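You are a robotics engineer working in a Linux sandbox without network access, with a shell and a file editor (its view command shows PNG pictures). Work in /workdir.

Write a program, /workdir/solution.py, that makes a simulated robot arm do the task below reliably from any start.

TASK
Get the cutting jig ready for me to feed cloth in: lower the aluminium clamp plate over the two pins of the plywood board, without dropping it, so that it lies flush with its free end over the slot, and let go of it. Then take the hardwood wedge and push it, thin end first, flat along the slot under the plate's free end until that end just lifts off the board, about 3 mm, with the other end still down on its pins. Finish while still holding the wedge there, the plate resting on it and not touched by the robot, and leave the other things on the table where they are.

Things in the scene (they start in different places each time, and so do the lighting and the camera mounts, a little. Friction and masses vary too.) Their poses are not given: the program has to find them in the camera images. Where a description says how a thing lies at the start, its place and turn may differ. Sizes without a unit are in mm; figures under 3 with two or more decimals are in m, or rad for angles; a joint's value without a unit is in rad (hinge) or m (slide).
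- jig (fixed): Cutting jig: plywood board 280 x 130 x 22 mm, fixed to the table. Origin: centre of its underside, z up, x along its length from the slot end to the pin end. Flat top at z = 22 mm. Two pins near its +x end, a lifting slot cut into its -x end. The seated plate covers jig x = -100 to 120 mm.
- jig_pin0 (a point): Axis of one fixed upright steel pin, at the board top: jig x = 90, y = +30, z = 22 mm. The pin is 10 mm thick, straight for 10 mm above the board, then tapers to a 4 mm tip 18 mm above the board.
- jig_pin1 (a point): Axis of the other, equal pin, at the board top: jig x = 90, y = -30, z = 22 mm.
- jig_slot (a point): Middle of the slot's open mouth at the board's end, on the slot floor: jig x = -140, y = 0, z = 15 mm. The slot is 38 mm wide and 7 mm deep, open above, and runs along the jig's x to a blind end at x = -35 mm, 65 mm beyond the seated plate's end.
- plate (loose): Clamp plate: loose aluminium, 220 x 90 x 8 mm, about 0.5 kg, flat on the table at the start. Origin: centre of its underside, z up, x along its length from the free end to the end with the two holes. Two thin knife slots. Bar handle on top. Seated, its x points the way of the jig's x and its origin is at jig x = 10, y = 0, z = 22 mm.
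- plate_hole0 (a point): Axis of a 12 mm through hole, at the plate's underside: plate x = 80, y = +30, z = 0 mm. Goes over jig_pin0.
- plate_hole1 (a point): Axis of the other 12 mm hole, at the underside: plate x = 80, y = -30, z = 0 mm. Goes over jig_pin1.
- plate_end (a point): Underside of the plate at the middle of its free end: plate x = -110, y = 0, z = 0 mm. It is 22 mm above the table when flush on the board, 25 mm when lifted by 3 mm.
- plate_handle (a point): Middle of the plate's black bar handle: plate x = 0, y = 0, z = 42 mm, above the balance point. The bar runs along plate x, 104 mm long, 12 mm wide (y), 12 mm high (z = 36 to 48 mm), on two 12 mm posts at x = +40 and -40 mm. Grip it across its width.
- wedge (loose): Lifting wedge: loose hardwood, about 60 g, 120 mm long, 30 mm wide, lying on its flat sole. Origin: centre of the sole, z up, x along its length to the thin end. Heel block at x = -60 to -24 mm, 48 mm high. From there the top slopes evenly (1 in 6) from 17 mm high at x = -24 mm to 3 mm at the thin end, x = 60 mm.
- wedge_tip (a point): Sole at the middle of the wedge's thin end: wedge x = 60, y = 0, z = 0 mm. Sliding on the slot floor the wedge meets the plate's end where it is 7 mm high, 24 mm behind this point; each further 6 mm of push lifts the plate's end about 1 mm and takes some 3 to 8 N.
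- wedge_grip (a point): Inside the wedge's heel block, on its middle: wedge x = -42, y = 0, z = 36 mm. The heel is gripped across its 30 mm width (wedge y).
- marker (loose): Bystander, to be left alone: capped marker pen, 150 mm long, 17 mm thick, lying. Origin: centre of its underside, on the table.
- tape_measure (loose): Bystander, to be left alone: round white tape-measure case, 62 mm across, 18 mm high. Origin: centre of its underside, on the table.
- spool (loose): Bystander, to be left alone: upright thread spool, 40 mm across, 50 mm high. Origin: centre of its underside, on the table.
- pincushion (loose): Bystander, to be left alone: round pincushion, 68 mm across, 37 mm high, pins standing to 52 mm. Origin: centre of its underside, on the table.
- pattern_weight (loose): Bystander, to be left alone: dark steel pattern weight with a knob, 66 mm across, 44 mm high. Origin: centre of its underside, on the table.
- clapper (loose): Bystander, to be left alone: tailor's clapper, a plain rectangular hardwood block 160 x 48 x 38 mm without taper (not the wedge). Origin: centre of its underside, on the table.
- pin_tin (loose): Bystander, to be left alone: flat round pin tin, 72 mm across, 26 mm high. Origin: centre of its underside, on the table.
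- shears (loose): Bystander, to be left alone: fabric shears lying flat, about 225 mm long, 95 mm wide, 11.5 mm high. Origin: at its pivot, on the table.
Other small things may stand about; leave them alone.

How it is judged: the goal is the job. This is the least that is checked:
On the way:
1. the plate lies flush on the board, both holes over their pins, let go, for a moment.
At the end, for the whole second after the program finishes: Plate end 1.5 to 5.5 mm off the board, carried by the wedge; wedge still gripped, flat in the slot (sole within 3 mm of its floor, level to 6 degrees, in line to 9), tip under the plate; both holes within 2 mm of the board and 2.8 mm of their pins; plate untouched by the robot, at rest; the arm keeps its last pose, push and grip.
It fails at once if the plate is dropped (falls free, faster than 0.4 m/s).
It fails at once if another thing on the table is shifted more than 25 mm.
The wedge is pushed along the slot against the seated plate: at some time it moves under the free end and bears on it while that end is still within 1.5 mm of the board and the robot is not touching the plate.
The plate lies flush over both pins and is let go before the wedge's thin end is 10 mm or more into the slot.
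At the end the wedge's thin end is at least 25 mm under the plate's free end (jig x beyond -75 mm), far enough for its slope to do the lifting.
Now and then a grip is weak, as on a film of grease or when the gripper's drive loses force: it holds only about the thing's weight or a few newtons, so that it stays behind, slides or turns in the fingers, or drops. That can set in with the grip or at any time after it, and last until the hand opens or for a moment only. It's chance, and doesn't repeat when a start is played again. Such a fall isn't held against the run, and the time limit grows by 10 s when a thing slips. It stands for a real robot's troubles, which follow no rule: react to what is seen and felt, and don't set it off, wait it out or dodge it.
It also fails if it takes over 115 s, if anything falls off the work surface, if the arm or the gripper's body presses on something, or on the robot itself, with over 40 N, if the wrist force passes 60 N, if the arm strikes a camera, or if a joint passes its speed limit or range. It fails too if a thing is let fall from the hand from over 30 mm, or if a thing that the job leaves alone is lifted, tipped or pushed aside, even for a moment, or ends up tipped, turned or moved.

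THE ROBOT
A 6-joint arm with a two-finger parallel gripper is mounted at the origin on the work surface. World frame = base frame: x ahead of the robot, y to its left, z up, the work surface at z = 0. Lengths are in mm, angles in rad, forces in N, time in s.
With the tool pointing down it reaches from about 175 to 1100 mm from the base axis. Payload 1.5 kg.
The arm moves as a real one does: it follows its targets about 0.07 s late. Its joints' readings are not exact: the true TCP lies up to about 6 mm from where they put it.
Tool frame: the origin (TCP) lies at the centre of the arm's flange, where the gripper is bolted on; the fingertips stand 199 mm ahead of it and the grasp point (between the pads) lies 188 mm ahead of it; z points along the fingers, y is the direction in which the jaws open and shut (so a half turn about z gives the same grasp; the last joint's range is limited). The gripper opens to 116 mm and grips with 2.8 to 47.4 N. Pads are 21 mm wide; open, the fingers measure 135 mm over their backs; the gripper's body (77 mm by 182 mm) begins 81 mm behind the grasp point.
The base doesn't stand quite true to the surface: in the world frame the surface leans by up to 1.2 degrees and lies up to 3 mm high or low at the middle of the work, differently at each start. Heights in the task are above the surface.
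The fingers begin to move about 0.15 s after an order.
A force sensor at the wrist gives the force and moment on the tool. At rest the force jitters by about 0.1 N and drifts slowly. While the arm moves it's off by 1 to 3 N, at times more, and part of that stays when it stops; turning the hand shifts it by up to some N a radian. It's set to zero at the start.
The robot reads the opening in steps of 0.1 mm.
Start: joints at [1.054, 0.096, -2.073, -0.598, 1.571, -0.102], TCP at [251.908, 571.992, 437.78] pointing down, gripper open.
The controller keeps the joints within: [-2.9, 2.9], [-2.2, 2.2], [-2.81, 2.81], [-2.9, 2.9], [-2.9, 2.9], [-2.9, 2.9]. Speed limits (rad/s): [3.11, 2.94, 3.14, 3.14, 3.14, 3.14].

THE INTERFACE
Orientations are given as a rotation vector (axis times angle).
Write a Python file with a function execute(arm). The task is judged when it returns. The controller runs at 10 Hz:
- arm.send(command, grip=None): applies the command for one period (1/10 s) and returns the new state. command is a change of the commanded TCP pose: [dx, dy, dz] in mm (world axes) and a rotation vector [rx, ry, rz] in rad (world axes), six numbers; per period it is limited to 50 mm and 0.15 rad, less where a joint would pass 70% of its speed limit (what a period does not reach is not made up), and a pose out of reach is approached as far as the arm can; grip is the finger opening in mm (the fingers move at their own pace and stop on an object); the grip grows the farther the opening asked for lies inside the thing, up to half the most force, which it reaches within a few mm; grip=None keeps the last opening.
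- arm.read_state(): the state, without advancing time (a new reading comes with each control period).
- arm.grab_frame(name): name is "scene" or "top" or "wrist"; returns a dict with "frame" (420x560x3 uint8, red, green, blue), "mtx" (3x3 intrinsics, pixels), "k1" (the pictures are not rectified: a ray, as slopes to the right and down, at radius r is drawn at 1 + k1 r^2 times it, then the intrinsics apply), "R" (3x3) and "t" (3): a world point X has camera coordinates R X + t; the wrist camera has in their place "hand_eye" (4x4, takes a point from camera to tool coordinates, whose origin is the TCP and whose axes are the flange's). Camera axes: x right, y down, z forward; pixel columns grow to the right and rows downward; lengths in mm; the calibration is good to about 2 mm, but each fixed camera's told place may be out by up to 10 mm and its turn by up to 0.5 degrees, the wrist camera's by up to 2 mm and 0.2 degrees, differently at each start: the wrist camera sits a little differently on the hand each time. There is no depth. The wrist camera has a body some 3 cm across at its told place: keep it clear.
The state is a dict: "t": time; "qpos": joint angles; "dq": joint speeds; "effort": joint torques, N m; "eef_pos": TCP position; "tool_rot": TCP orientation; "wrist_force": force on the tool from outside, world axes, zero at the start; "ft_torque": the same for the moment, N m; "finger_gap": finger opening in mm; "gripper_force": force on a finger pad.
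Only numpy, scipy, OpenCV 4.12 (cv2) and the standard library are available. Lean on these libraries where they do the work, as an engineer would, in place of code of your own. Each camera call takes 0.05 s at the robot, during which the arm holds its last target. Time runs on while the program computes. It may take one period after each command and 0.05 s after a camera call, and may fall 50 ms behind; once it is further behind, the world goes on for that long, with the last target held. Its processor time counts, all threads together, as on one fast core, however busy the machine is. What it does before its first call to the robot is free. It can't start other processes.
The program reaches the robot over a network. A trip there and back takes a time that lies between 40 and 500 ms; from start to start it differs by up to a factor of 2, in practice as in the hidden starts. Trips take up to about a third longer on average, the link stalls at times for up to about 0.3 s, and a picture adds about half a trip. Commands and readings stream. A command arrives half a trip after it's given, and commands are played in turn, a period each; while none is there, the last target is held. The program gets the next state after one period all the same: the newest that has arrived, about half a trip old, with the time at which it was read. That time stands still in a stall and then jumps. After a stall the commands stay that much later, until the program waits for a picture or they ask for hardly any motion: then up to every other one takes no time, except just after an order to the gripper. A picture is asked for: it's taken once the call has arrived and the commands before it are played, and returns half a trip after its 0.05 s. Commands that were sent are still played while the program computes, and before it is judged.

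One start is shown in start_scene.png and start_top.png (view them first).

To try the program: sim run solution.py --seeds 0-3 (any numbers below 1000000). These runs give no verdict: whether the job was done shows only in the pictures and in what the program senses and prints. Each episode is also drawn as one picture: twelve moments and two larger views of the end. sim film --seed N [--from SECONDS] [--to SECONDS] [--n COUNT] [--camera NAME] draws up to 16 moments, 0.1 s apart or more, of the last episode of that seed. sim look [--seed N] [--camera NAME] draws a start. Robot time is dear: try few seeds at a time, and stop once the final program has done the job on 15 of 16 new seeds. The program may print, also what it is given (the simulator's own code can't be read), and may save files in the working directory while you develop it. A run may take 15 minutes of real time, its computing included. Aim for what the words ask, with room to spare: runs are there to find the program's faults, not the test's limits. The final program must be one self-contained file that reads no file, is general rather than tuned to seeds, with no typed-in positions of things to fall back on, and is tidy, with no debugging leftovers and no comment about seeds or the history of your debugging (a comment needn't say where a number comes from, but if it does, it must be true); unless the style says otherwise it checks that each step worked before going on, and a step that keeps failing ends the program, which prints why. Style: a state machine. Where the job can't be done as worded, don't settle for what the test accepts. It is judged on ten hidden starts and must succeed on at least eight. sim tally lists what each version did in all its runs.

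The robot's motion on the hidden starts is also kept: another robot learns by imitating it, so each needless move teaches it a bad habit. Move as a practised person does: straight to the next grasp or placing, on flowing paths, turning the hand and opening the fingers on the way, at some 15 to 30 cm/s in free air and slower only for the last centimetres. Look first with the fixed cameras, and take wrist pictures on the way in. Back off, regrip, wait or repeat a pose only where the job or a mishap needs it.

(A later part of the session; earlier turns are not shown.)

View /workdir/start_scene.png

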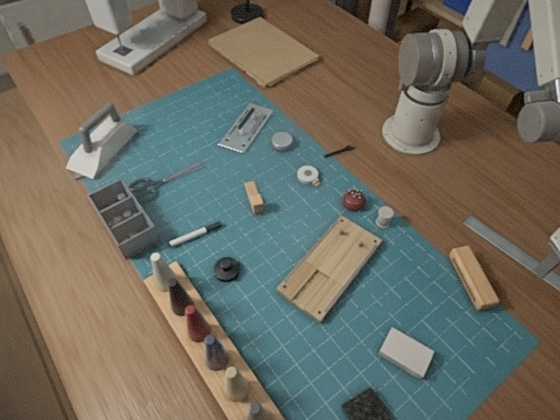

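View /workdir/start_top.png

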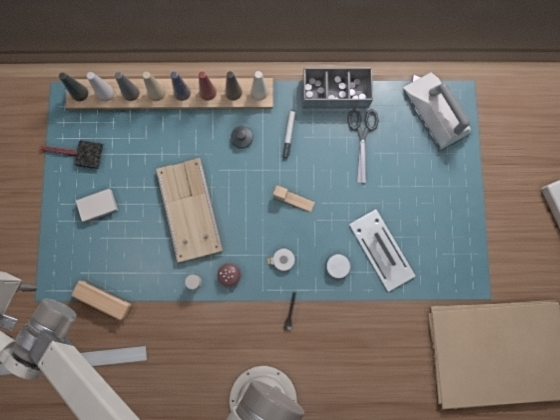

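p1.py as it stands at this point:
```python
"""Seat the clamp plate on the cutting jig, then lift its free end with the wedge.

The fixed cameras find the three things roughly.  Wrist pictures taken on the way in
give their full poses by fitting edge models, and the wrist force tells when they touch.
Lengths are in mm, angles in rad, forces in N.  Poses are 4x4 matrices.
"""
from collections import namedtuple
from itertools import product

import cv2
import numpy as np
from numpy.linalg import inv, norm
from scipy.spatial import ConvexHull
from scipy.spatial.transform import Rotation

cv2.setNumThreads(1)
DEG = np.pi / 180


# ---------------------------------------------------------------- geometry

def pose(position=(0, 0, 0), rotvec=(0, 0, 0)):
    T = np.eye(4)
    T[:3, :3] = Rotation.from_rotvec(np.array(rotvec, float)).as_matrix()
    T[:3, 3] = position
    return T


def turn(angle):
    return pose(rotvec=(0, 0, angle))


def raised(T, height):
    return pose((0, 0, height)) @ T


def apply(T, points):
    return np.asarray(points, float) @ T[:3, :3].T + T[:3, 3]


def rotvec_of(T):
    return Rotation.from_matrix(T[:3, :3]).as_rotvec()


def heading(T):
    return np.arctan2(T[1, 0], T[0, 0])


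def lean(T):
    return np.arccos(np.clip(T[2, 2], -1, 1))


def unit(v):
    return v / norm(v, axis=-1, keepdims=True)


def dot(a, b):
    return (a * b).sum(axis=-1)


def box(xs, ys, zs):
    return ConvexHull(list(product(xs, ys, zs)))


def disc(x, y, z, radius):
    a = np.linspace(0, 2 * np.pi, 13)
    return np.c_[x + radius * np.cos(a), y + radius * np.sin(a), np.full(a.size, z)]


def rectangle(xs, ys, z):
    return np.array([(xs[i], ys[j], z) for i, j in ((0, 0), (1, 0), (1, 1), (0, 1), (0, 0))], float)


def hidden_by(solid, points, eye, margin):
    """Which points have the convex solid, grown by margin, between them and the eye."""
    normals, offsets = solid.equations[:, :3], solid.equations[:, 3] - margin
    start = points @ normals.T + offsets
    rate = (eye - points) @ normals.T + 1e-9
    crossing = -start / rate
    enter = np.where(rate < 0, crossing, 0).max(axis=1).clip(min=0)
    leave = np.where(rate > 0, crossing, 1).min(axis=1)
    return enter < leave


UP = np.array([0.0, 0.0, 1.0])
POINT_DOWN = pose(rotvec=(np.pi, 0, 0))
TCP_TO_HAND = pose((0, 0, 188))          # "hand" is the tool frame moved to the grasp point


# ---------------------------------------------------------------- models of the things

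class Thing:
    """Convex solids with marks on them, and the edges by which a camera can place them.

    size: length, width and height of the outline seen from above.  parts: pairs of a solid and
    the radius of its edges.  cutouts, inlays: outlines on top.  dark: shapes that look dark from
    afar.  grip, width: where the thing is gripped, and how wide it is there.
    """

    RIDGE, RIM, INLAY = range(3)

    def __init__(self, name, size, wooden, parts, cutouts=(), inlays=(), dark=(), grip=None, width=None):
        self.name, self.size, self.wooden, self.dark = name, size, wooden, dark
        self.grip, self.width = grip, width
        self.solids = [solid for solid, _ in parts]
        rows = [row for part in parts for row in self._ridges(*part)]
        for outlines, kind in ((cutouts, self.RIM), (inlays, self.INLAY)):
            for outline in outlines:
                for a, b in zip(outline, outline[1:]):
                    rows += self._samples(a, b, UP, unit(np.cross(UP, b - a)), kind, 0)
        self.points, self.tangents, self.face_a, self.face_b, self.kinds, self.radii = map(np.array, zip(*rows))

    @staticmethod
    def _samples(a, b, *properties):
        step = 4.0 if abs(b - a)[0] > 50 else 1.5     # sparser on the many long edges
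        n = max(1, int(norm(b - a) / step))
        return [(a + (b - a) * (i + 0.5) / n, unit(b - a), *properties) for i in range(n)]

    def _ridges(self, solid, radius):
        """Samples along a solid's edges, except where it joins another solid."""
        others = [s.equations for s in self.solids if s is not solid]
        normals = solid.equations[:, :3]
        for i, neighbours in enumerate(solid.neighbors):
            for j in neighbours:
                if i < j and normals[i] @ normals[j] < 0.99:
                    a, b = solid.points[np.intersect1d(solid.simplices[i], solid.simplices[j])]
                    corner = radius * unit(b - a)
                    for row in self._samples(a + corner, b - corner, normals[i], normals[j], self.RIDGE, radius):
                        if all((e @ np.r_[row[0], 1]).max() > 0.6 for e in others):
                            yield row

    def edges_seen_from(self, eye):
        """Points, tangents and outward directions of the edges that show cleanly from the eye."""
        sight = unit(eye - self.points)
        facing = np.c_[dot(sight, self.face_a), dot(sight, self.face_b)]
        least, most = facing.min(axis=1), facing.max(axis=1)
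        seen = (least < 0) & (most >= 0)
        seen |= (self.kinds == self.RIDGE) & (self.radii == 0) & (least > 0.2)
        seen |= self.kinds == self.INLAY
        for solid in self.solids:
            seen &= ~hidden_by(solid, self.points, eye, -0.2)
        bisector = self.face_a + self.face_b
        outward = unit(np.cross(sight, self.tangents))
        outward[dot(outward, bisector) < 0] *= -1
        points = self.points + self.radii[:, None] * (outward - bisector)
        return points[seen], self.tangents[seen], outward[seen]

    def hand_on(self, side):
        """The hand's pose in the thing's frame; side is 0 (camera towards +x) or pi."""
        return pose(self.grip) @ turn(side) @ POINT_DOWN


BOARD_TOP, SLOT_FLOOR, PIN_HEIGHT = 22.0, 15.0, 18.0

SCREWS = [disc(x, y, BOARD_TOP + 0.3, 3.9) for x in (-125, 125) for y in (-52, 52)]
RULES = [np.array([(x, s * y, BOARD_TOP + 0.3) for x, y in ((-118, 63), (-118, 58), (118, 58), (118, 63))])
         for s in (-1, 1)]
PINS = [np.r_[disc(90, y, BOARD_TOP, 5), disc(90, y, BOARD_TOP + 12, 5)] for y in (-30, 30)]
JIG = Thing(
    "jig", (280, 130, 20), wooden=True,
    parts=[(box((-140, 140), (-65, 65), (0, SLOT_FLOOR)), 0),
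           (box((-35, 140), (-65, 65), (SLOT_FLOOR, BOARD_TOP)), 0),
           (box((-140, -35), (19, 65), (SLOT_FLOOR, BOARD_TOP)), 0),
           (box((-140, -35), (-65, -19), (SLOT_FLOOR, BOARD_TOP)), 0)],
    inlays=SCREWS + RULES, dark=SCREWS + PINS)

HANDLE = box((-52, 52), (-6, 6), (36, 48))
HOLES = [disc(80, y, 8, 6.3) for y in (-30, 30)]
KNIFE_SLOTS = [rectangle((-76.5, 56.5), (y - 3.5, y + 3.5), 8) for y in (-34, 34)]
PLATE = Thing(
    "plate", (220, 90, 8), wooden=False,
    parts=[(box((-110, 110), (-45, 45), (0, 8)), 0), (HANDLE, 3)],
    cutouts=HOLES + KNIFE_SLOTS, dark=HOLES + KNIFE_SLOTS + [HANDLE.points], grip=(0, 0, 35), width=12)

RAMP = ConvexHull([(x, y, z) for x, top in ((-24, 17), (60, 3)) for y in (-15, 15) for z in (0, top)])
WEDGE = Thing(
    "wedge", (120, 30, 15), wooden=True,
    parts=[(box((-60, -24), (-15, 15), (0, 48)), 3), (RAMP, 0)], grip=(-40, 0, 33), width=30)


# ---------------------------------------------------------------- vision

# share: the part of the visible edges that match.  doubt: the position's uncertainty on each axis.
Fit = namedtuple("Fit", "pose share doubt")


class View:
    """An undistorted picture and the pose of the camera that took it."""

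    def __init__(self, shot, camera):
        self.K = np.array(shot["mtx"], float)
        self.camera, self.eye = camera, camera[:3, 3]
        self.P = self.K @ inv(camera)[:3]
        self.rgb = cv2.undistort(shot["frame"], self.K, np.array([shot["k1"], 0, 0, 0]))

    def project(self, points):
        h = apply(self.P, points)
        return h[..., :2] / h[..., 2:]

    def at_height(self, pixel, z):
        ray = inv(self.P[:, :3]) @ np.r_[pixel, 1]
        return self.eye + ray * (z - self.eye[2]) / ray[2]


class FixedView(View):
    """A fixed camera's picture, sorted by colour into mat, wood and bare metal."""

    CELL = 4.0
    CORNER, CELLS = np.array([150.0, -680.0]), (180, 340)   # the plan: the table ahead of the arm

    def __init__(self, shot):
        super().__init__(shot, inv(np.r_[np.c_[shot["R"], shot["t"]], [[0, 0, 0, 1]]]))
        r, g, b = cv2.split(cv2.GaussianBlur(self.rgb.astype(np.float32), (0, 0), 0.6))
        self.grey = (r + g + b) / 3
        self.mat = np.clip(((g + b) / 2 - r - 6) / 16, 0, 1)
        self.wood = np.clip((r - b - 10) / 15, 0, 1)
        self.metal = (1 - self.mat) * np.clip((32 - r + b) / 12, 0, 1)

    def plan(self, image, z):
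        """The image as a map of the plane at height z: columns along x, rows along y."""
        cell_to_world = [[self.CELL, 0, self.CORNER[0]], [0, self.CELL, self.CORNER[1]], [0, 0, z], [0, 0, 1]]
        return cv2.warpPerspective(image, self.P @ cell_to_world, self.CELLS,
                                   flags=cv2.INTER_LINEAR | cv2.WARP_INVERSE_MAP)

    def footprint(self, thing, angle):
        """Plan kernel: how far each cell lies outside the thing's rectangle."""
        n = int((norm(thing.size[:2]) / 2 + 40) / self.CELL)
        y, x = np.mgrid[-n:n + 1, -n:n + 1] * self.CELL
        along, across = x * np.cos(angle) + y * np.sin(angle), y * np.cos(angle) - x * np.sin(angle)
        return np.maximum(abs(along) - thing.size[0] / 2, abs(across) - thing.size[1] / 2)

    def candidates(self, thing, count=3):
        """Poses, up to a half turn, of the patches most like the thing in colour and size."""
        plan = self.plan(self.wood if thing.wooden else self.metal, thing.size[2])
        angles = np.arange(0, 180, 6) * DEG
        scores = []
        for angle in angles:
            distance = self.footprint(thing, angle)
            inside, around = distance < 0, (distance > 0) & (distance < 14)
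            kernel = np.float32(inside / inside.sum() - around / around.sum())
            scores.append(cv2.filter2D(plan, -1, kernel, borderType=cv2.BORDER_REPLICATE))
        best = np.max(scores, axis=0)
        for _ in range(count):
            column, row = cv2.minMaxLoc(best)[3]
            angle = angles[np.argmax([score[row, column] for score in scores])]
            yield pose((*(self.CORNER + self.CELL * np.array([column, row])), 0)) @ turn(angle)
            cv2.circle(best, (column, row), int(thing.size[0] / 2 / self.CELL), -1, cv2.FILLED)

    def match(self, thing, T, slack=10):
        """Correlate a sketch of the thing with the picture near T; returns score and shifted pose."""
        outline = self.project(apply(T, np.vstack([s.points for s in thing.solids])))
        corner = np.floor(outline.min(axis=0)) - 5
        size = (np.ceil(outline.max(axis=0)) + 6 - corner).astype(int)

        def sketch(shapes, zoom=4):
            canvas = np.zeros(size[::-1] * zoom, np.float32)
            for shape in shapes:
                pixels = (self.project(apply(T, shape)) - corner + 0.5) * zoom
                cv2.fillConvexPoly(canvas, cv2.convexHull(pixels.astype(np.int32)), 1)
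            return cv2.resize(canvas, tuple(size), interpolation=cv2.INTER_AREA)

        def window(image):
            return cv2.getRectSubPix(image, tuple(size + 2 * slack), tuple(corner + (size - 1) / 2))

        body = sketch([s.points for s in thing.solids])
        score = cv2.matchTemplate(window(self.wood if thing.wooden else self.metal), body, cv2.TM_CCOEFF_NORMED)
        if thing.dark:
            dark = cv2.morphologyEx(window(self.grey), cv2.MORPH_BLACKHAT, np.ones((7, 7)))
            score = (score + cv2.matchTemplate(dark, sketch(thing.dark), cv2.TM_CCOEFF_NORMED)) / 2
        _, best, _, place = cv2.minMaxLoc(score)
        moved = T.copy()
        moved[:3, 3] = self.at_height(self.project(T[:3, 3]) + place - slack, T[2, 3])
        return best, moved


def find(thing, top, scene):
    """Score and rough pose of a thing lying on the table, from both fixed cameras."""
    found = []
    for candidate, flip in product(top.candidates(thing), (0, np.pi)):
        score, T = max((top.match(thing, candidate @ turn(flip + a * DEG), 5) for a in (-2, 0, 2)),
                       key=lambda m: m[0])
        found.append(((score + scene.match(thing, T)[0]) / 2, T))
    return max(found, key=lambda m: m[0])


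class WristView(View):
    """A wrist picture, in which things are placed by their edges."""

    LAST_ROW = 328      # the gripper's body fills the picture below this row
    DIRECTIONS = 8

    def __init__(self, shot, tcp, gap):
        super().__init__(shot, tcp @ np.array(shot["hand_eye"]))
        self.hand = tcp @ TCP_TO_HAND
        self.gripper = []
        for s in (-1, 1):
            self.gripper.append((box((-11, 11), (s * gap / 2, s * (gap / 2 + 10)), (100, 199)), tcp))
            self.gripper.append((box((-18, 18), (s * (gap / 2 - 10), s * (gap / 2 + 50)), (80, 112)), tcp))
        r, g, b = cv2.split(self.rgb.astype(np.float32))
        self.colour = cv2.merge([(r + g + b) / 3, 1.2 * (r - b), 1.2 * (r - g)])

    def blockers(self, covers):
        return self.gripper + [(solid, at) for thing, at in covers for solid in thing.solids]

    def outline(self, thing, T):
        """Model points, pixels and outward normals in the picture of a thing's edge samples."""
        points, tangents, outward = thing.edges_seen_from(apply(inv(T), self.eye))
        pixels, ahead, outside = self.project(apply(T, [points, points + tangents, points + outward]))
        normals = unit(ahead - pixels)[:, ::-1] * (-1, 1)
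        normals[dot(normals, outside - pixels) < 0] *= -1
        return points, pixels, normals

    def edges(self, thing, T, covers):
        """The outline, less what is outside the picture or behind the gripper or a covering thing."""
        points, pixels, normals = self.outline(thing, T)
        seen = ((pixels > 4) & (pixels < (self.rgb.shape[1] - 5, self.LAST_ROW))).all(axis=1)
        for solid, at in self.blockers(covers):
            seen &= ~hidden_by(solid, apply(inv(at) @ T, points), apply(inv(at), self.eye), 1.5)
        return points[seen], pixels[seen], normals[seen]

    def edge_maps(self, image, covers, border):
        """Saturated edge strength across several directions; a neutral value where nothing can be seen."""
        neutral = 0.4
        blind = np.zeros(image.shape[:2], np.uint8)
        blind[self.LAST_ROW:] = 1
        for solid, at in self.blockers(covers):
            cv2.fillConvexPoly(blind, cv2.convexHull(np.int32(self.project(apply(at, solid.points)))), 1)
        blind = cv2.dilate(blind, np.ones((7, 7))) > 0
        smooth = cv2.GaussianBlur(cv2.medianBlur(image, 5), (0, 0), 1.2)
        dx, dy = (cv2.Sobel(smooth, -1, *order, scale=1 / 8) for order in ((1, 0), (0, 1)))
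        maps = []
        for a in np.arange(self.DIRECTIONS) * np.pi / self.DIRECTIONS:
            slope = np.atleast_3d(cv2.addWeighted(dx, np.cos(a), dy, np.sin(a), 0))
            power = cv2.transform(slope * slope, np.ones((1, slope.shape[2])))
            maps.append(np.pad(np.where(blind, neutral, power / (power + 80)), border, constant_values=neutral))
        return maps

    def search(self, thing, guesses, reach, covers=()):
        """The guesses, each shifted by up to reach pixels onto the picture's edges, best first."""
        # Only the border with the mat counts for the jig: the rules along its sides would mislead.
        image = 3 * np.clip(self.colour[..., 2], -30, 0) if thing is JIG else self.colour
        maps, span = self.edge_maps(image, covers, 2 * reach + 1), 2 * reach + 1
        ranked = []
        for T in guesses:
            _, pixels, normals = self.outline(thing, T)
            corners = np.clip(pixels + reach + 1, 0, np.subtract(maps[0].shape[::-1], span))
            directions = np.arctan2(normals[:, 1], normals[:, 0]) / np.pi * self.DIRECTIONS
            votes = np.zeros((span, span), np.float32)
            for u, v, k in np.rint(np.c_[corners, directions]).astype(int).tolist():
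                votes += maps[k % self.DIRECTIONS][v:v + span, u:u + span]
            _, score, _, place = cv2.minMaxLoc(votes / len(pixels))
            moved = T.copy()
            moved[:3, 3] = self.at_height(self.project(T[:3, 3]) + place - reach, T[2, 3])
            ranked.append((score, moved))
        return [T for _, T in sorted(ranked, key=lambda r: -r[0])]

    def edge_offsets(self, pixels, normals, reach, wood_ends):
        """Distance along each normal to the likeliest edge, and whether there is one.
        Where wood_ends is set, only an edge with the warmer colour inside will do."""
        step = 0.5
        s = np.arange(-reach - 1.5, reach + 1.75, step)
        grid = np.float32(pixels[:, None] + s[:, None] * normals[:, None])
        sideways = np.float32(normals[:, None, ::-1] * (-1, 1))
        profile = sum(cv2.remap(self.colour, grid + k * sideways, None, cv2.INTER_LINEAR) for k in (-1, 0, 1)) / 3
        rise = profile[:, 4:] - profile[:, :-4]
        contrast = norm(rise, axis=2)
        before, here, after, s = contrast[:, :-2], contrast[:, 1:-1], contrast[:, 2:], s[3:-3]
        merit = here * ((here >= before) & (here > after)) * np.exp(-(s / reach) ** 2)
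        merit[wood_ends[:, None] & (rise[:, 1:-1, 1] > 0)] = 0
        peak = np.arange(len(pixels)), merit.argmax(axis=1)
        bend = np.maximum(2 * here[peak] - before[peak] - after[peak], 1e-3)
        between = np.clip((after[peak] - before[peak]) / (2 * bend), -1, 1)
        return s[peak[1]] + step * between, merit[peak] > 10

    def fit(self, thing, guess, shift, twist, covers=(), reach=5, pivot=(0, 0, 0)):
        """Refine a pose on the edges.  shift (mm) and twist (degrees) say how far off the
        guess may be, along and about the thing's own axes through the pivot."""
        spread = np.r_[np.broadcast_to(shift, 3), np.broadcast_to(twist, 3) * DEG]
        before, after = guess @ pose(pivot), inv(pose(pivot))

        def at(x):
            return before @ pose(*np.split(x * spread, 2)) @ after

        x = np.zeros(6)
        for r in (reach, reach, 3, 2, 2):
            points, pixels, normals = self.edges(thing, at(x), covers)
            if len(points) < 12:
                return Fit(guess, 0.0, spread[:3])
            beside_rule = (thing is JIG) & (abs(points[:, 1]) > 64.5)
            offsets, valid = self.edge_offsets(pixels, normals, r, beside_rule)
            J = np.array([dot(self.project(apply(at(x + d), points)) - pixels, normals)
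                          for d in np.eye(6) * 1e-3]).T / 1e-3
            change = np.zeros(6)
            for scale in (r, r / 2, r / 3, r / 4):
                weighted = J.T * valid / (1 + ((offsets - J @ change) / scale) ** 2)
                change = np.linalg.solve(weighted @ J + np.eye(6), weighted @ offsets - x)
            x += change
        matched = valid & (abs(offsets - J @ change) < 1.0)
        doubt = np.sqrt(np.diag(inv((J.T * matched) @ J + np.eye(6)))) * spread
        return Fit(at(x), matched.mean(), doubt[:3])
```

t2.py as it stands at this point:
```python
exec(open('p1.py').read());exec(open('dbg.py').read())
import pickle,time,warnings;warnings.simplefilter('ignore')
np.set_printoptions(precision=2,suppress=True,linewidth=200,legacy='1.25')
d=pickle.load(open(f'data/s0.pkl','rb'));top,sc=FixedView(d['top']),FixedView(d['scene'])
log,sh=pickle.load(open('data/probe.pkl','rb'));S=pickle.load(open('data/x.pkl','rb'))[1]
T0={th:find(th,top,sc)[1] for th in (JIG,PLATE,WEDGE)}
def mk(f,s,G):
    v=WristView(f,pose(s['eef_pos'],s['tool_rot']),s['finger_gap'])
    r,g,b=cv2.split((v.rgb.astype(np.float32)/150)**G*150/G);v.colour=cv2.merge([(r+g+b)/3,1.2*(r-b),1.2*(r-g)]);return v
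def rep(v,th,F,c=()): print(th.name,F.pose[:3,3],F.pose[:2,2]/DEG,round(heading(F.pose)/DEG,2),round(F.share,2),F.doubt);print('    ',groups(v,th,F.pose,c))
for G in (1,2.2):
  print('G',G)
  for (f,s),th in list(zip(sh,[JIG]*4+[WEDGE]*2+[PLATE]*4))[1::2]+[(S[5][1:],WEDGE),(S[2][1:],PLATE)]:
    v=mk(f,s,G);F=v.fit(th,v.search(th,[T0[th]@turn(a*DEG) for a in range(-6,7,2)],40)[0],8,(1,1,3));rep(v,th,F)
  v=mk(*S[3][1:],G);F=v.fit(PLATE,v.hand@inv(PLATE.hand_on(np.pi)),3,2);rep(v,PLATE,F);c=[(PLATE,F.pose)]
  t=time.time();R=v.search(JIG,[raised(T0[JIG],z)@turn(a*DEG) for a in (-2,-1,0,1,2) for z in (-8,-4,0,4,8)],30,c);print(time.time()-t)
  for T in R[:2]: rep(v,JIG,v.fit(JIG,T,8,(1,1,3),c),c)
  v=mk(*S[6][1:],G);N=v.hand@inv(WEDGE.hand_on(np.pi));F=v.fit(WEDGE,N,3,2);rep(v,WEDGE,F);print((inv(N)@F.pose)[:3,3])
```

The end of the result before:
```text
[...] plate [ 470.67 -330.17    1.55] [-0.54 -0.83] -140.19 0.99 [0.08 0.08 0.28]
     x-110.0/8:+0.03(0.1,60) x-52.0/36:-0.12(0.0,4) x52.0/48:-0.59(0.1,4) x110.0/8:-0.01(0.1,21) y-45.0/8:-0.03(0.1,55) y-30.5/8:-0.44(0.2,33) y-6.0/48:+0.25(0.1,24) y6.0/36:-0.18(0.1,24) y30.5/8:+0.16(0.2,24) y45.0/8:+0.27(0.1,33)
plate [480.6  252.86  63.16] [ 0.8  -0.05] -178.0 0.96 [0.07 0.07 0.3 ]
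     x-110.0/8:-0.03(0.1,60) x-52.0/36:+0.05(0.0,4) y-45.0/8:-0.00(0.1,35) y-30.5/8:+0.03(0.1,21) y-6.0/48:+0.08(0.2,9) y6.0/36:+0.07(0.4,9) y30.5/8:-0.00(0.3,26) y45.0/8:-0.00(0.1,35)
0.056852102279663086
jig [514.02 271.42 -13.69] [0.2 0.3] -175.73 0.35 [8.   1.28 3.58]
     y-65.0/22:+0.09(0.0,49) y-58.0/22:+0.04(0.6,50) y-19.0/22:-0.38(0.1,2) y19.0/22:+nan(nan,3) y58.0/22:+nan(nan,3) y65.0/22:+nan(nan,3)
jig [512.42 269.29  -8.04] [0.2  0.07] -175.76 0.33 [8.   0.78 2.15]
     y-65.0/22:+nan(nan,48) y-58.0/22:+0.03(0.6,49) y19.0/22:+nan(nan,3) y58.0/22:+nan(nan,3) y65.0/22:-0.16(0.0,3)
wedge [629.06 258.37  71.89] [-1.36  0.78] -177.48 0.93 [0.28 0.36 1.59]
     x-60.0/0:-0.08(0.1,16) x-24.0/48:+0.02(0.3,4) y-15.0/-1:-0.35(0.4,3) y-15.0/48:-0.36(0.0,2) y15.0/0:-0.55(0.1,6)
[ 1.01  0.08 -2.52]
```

```bash
cd /workdir; python3 - <<'E'
s=open('p1.py').read()
s=s.replace('''        r, g, b = cv2.split(self.rgb.astype(np.float32))
        self.colour = cv2.merge([(r + g + b) / 3, 1.2 * (r - b), 1.2 * (r - g)])
''','''        self.colour = cv2.transform(np.float32(self.rgb), self.CHANNELS)
        self.light = cv2.transform(cv2.LUT(self.rgb, self.LINEAR), self.CHANNELS)
''')
s=s.replace('''    DIRECTIONS = 8
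''','''    DIRECTIONS = 8
    CHANNELS = np.array([[1 / 3, 1 / 3, 1 / 3], [1.2, 0, -1.2], [1.2, -1.2, 0]])   # grey, warmth, redness
    LINEAR = np.float32((np.arange(256) / 255) ** 2.2)     # blur shifts no edge in linear light
''')
s=s.replace("cv2.remap(self.colour,","cv2.remap(self.light,")
s=s.replace("contrast = norm(rise, axis=2)\n","contrast = 120 * norm(rise, axis=2) / np.sqrt(profile[..., :1].mean(axis=1) + 0.005)   # grey levels\n")
s=s.replace('''            _, pixels, normals = self.outline(thing, T)
            corners''','''            points, pixels, normals = self.outline(thing, T)
            if thing is JIG:
                pixels, normals = pixels[on_board_border(points)], normals[on_board_border(points)]
            corners''')
s=s.replace('''            beside_rule = (thing is JIG) & (abs(points[:, 1]) > 64.5)
''','''            beside_rule = (thing is JIG) & on_board_border(points * (0, 1, 0))
''')
s=s.replace('''

# ---------------------------------------------------------------- vision''','''

def on_board_border(points):
    return (abs(points[:, :2]) > np.divide(JIG.size[:2], 2) - 0.5).any(axis=1)


# ---------------------------------------------------------------- vision''')
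s=s.replace("(HANDLE, 3)","(HANDLE, 4)").replace("(y - 3.5, y + 3.5)","(y - 3.35, y + 3.35)")
open('p1.py','w').write(s)
s=open('t2.py').read()
s=s.replace("    r,g,b=cv2.split(","    return v#").replace("(1,2.2)","(1,)");open('t2.py','w').write(s)
E
OPENBLAS_NUM_THREADS=1 python3 t2.py | grep -A1 -E '^jig|^wedge'
```

```text
jig [489.68 254.12   1.38] [4.03 1.93] -177.8 0.68 [0.15 0.1  0.33]
     x-140.0/15:-0.30(0.4,24) x-140.0/22:+0.03(0.3,60) x-118.0/22:+0.92(1.5,6) x118.0/22:+0.79(1.1,6) y-65.0/22:+0.34(1.2,65) y-58.0/22:-0.83(1.1,59) y19.0/22:-1.61(0.3,26) y58.0/22:+0.91(0.8,59) y65.0/22:-0.00(0.1,66)
jig [489.85 259.03  -1.71] [ 1.31 -1.56] -176.5 0.69 [0.13 0.1  0.3 ]
     x-140.0/15:+0.18(0.1,24) x-140.0/22:-0.13(0.1,30) x-118.0/22:-0.01(1.1,6) y-65.0/22:+0.04(0.1,52) y-58.0/22:-0.12(0.4,47) y58.0/22:+0.43(0.6,50) y65.0/22:-0.69(0.7,54)
wedge [ 514.65 -114.43    0.23] [ 1.4  -0.75] 110.53 0.95 [0.17 0.11 0.6 ]
     x-60.0/48:-0.05(0.3,16) x60.0/0:+0.13(0.1,20) y-15.0/-1:+0.12(0.1,21) y-15.0/48:+0.35(0.2,20) y15.0/-1:-0.02(0.2,21) y15.0/48:-0.00(0.2,20)
--
wedge [ 514.02 -109.58    0.02] [ 0.14 -0.72] 111.04 0.95 [0.26 0.14 0.67]
     x-60.0/0:-0.01(0.2,16) x-24.0/48:+0.00(0.2,16) x60.0/3:+0.11(0.3,20) y-15.0/-1:+0.25(0.1,19) y-15.0/48:+0.09(0.1,20) y15.0/-1:-0.19(0.2,21) y15.0/48:-0.23(0.2,20)
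--
jig [478.91 255.73   8.86] [-0.54 -0.14] -177.14 0.86 [0.21 0.09 0.31]
     x-118.0/22:+0.07(0.5,6) y-65.0/22:+0.09(0.1,45) y-58.0/22:-0.17(0.5,41) y58.0/22:+0.16(0.6,42) y65.0/22:-0.01(0.1,45)
jig [470.54 255.19   8.99] [-0.64  0.71] -177.09 0.7 [0.12 0.1  0.34]
     x-140.0/15:-0.26(0.2,24) x-140.0/22:+0.73(0.8,60) x-118.0/22:+0.97(0.4,6) y-65.0/22:+0.04(0.1,44) y-58.0/22:-0.19(0.5,39) y19.0/22:+0.39(0.0,2) y58.0/22:+0.21(0.5,40) y65.0/22:-0.02(0.1,45)
wedge [629.04 258.37  71.84] [-1.34  0.77] -177.46 0.93 [0.28 0.36 1.6 ]
     x-60.0/0:-0.08(0.1,16) x-24.0/48:+0.03(0.3,4) y-15.0/-1:-0.36(0.4,3) y-15.0/48:-0.36(0.0,2) y15.0/0:-0.53(0.1,6)
```

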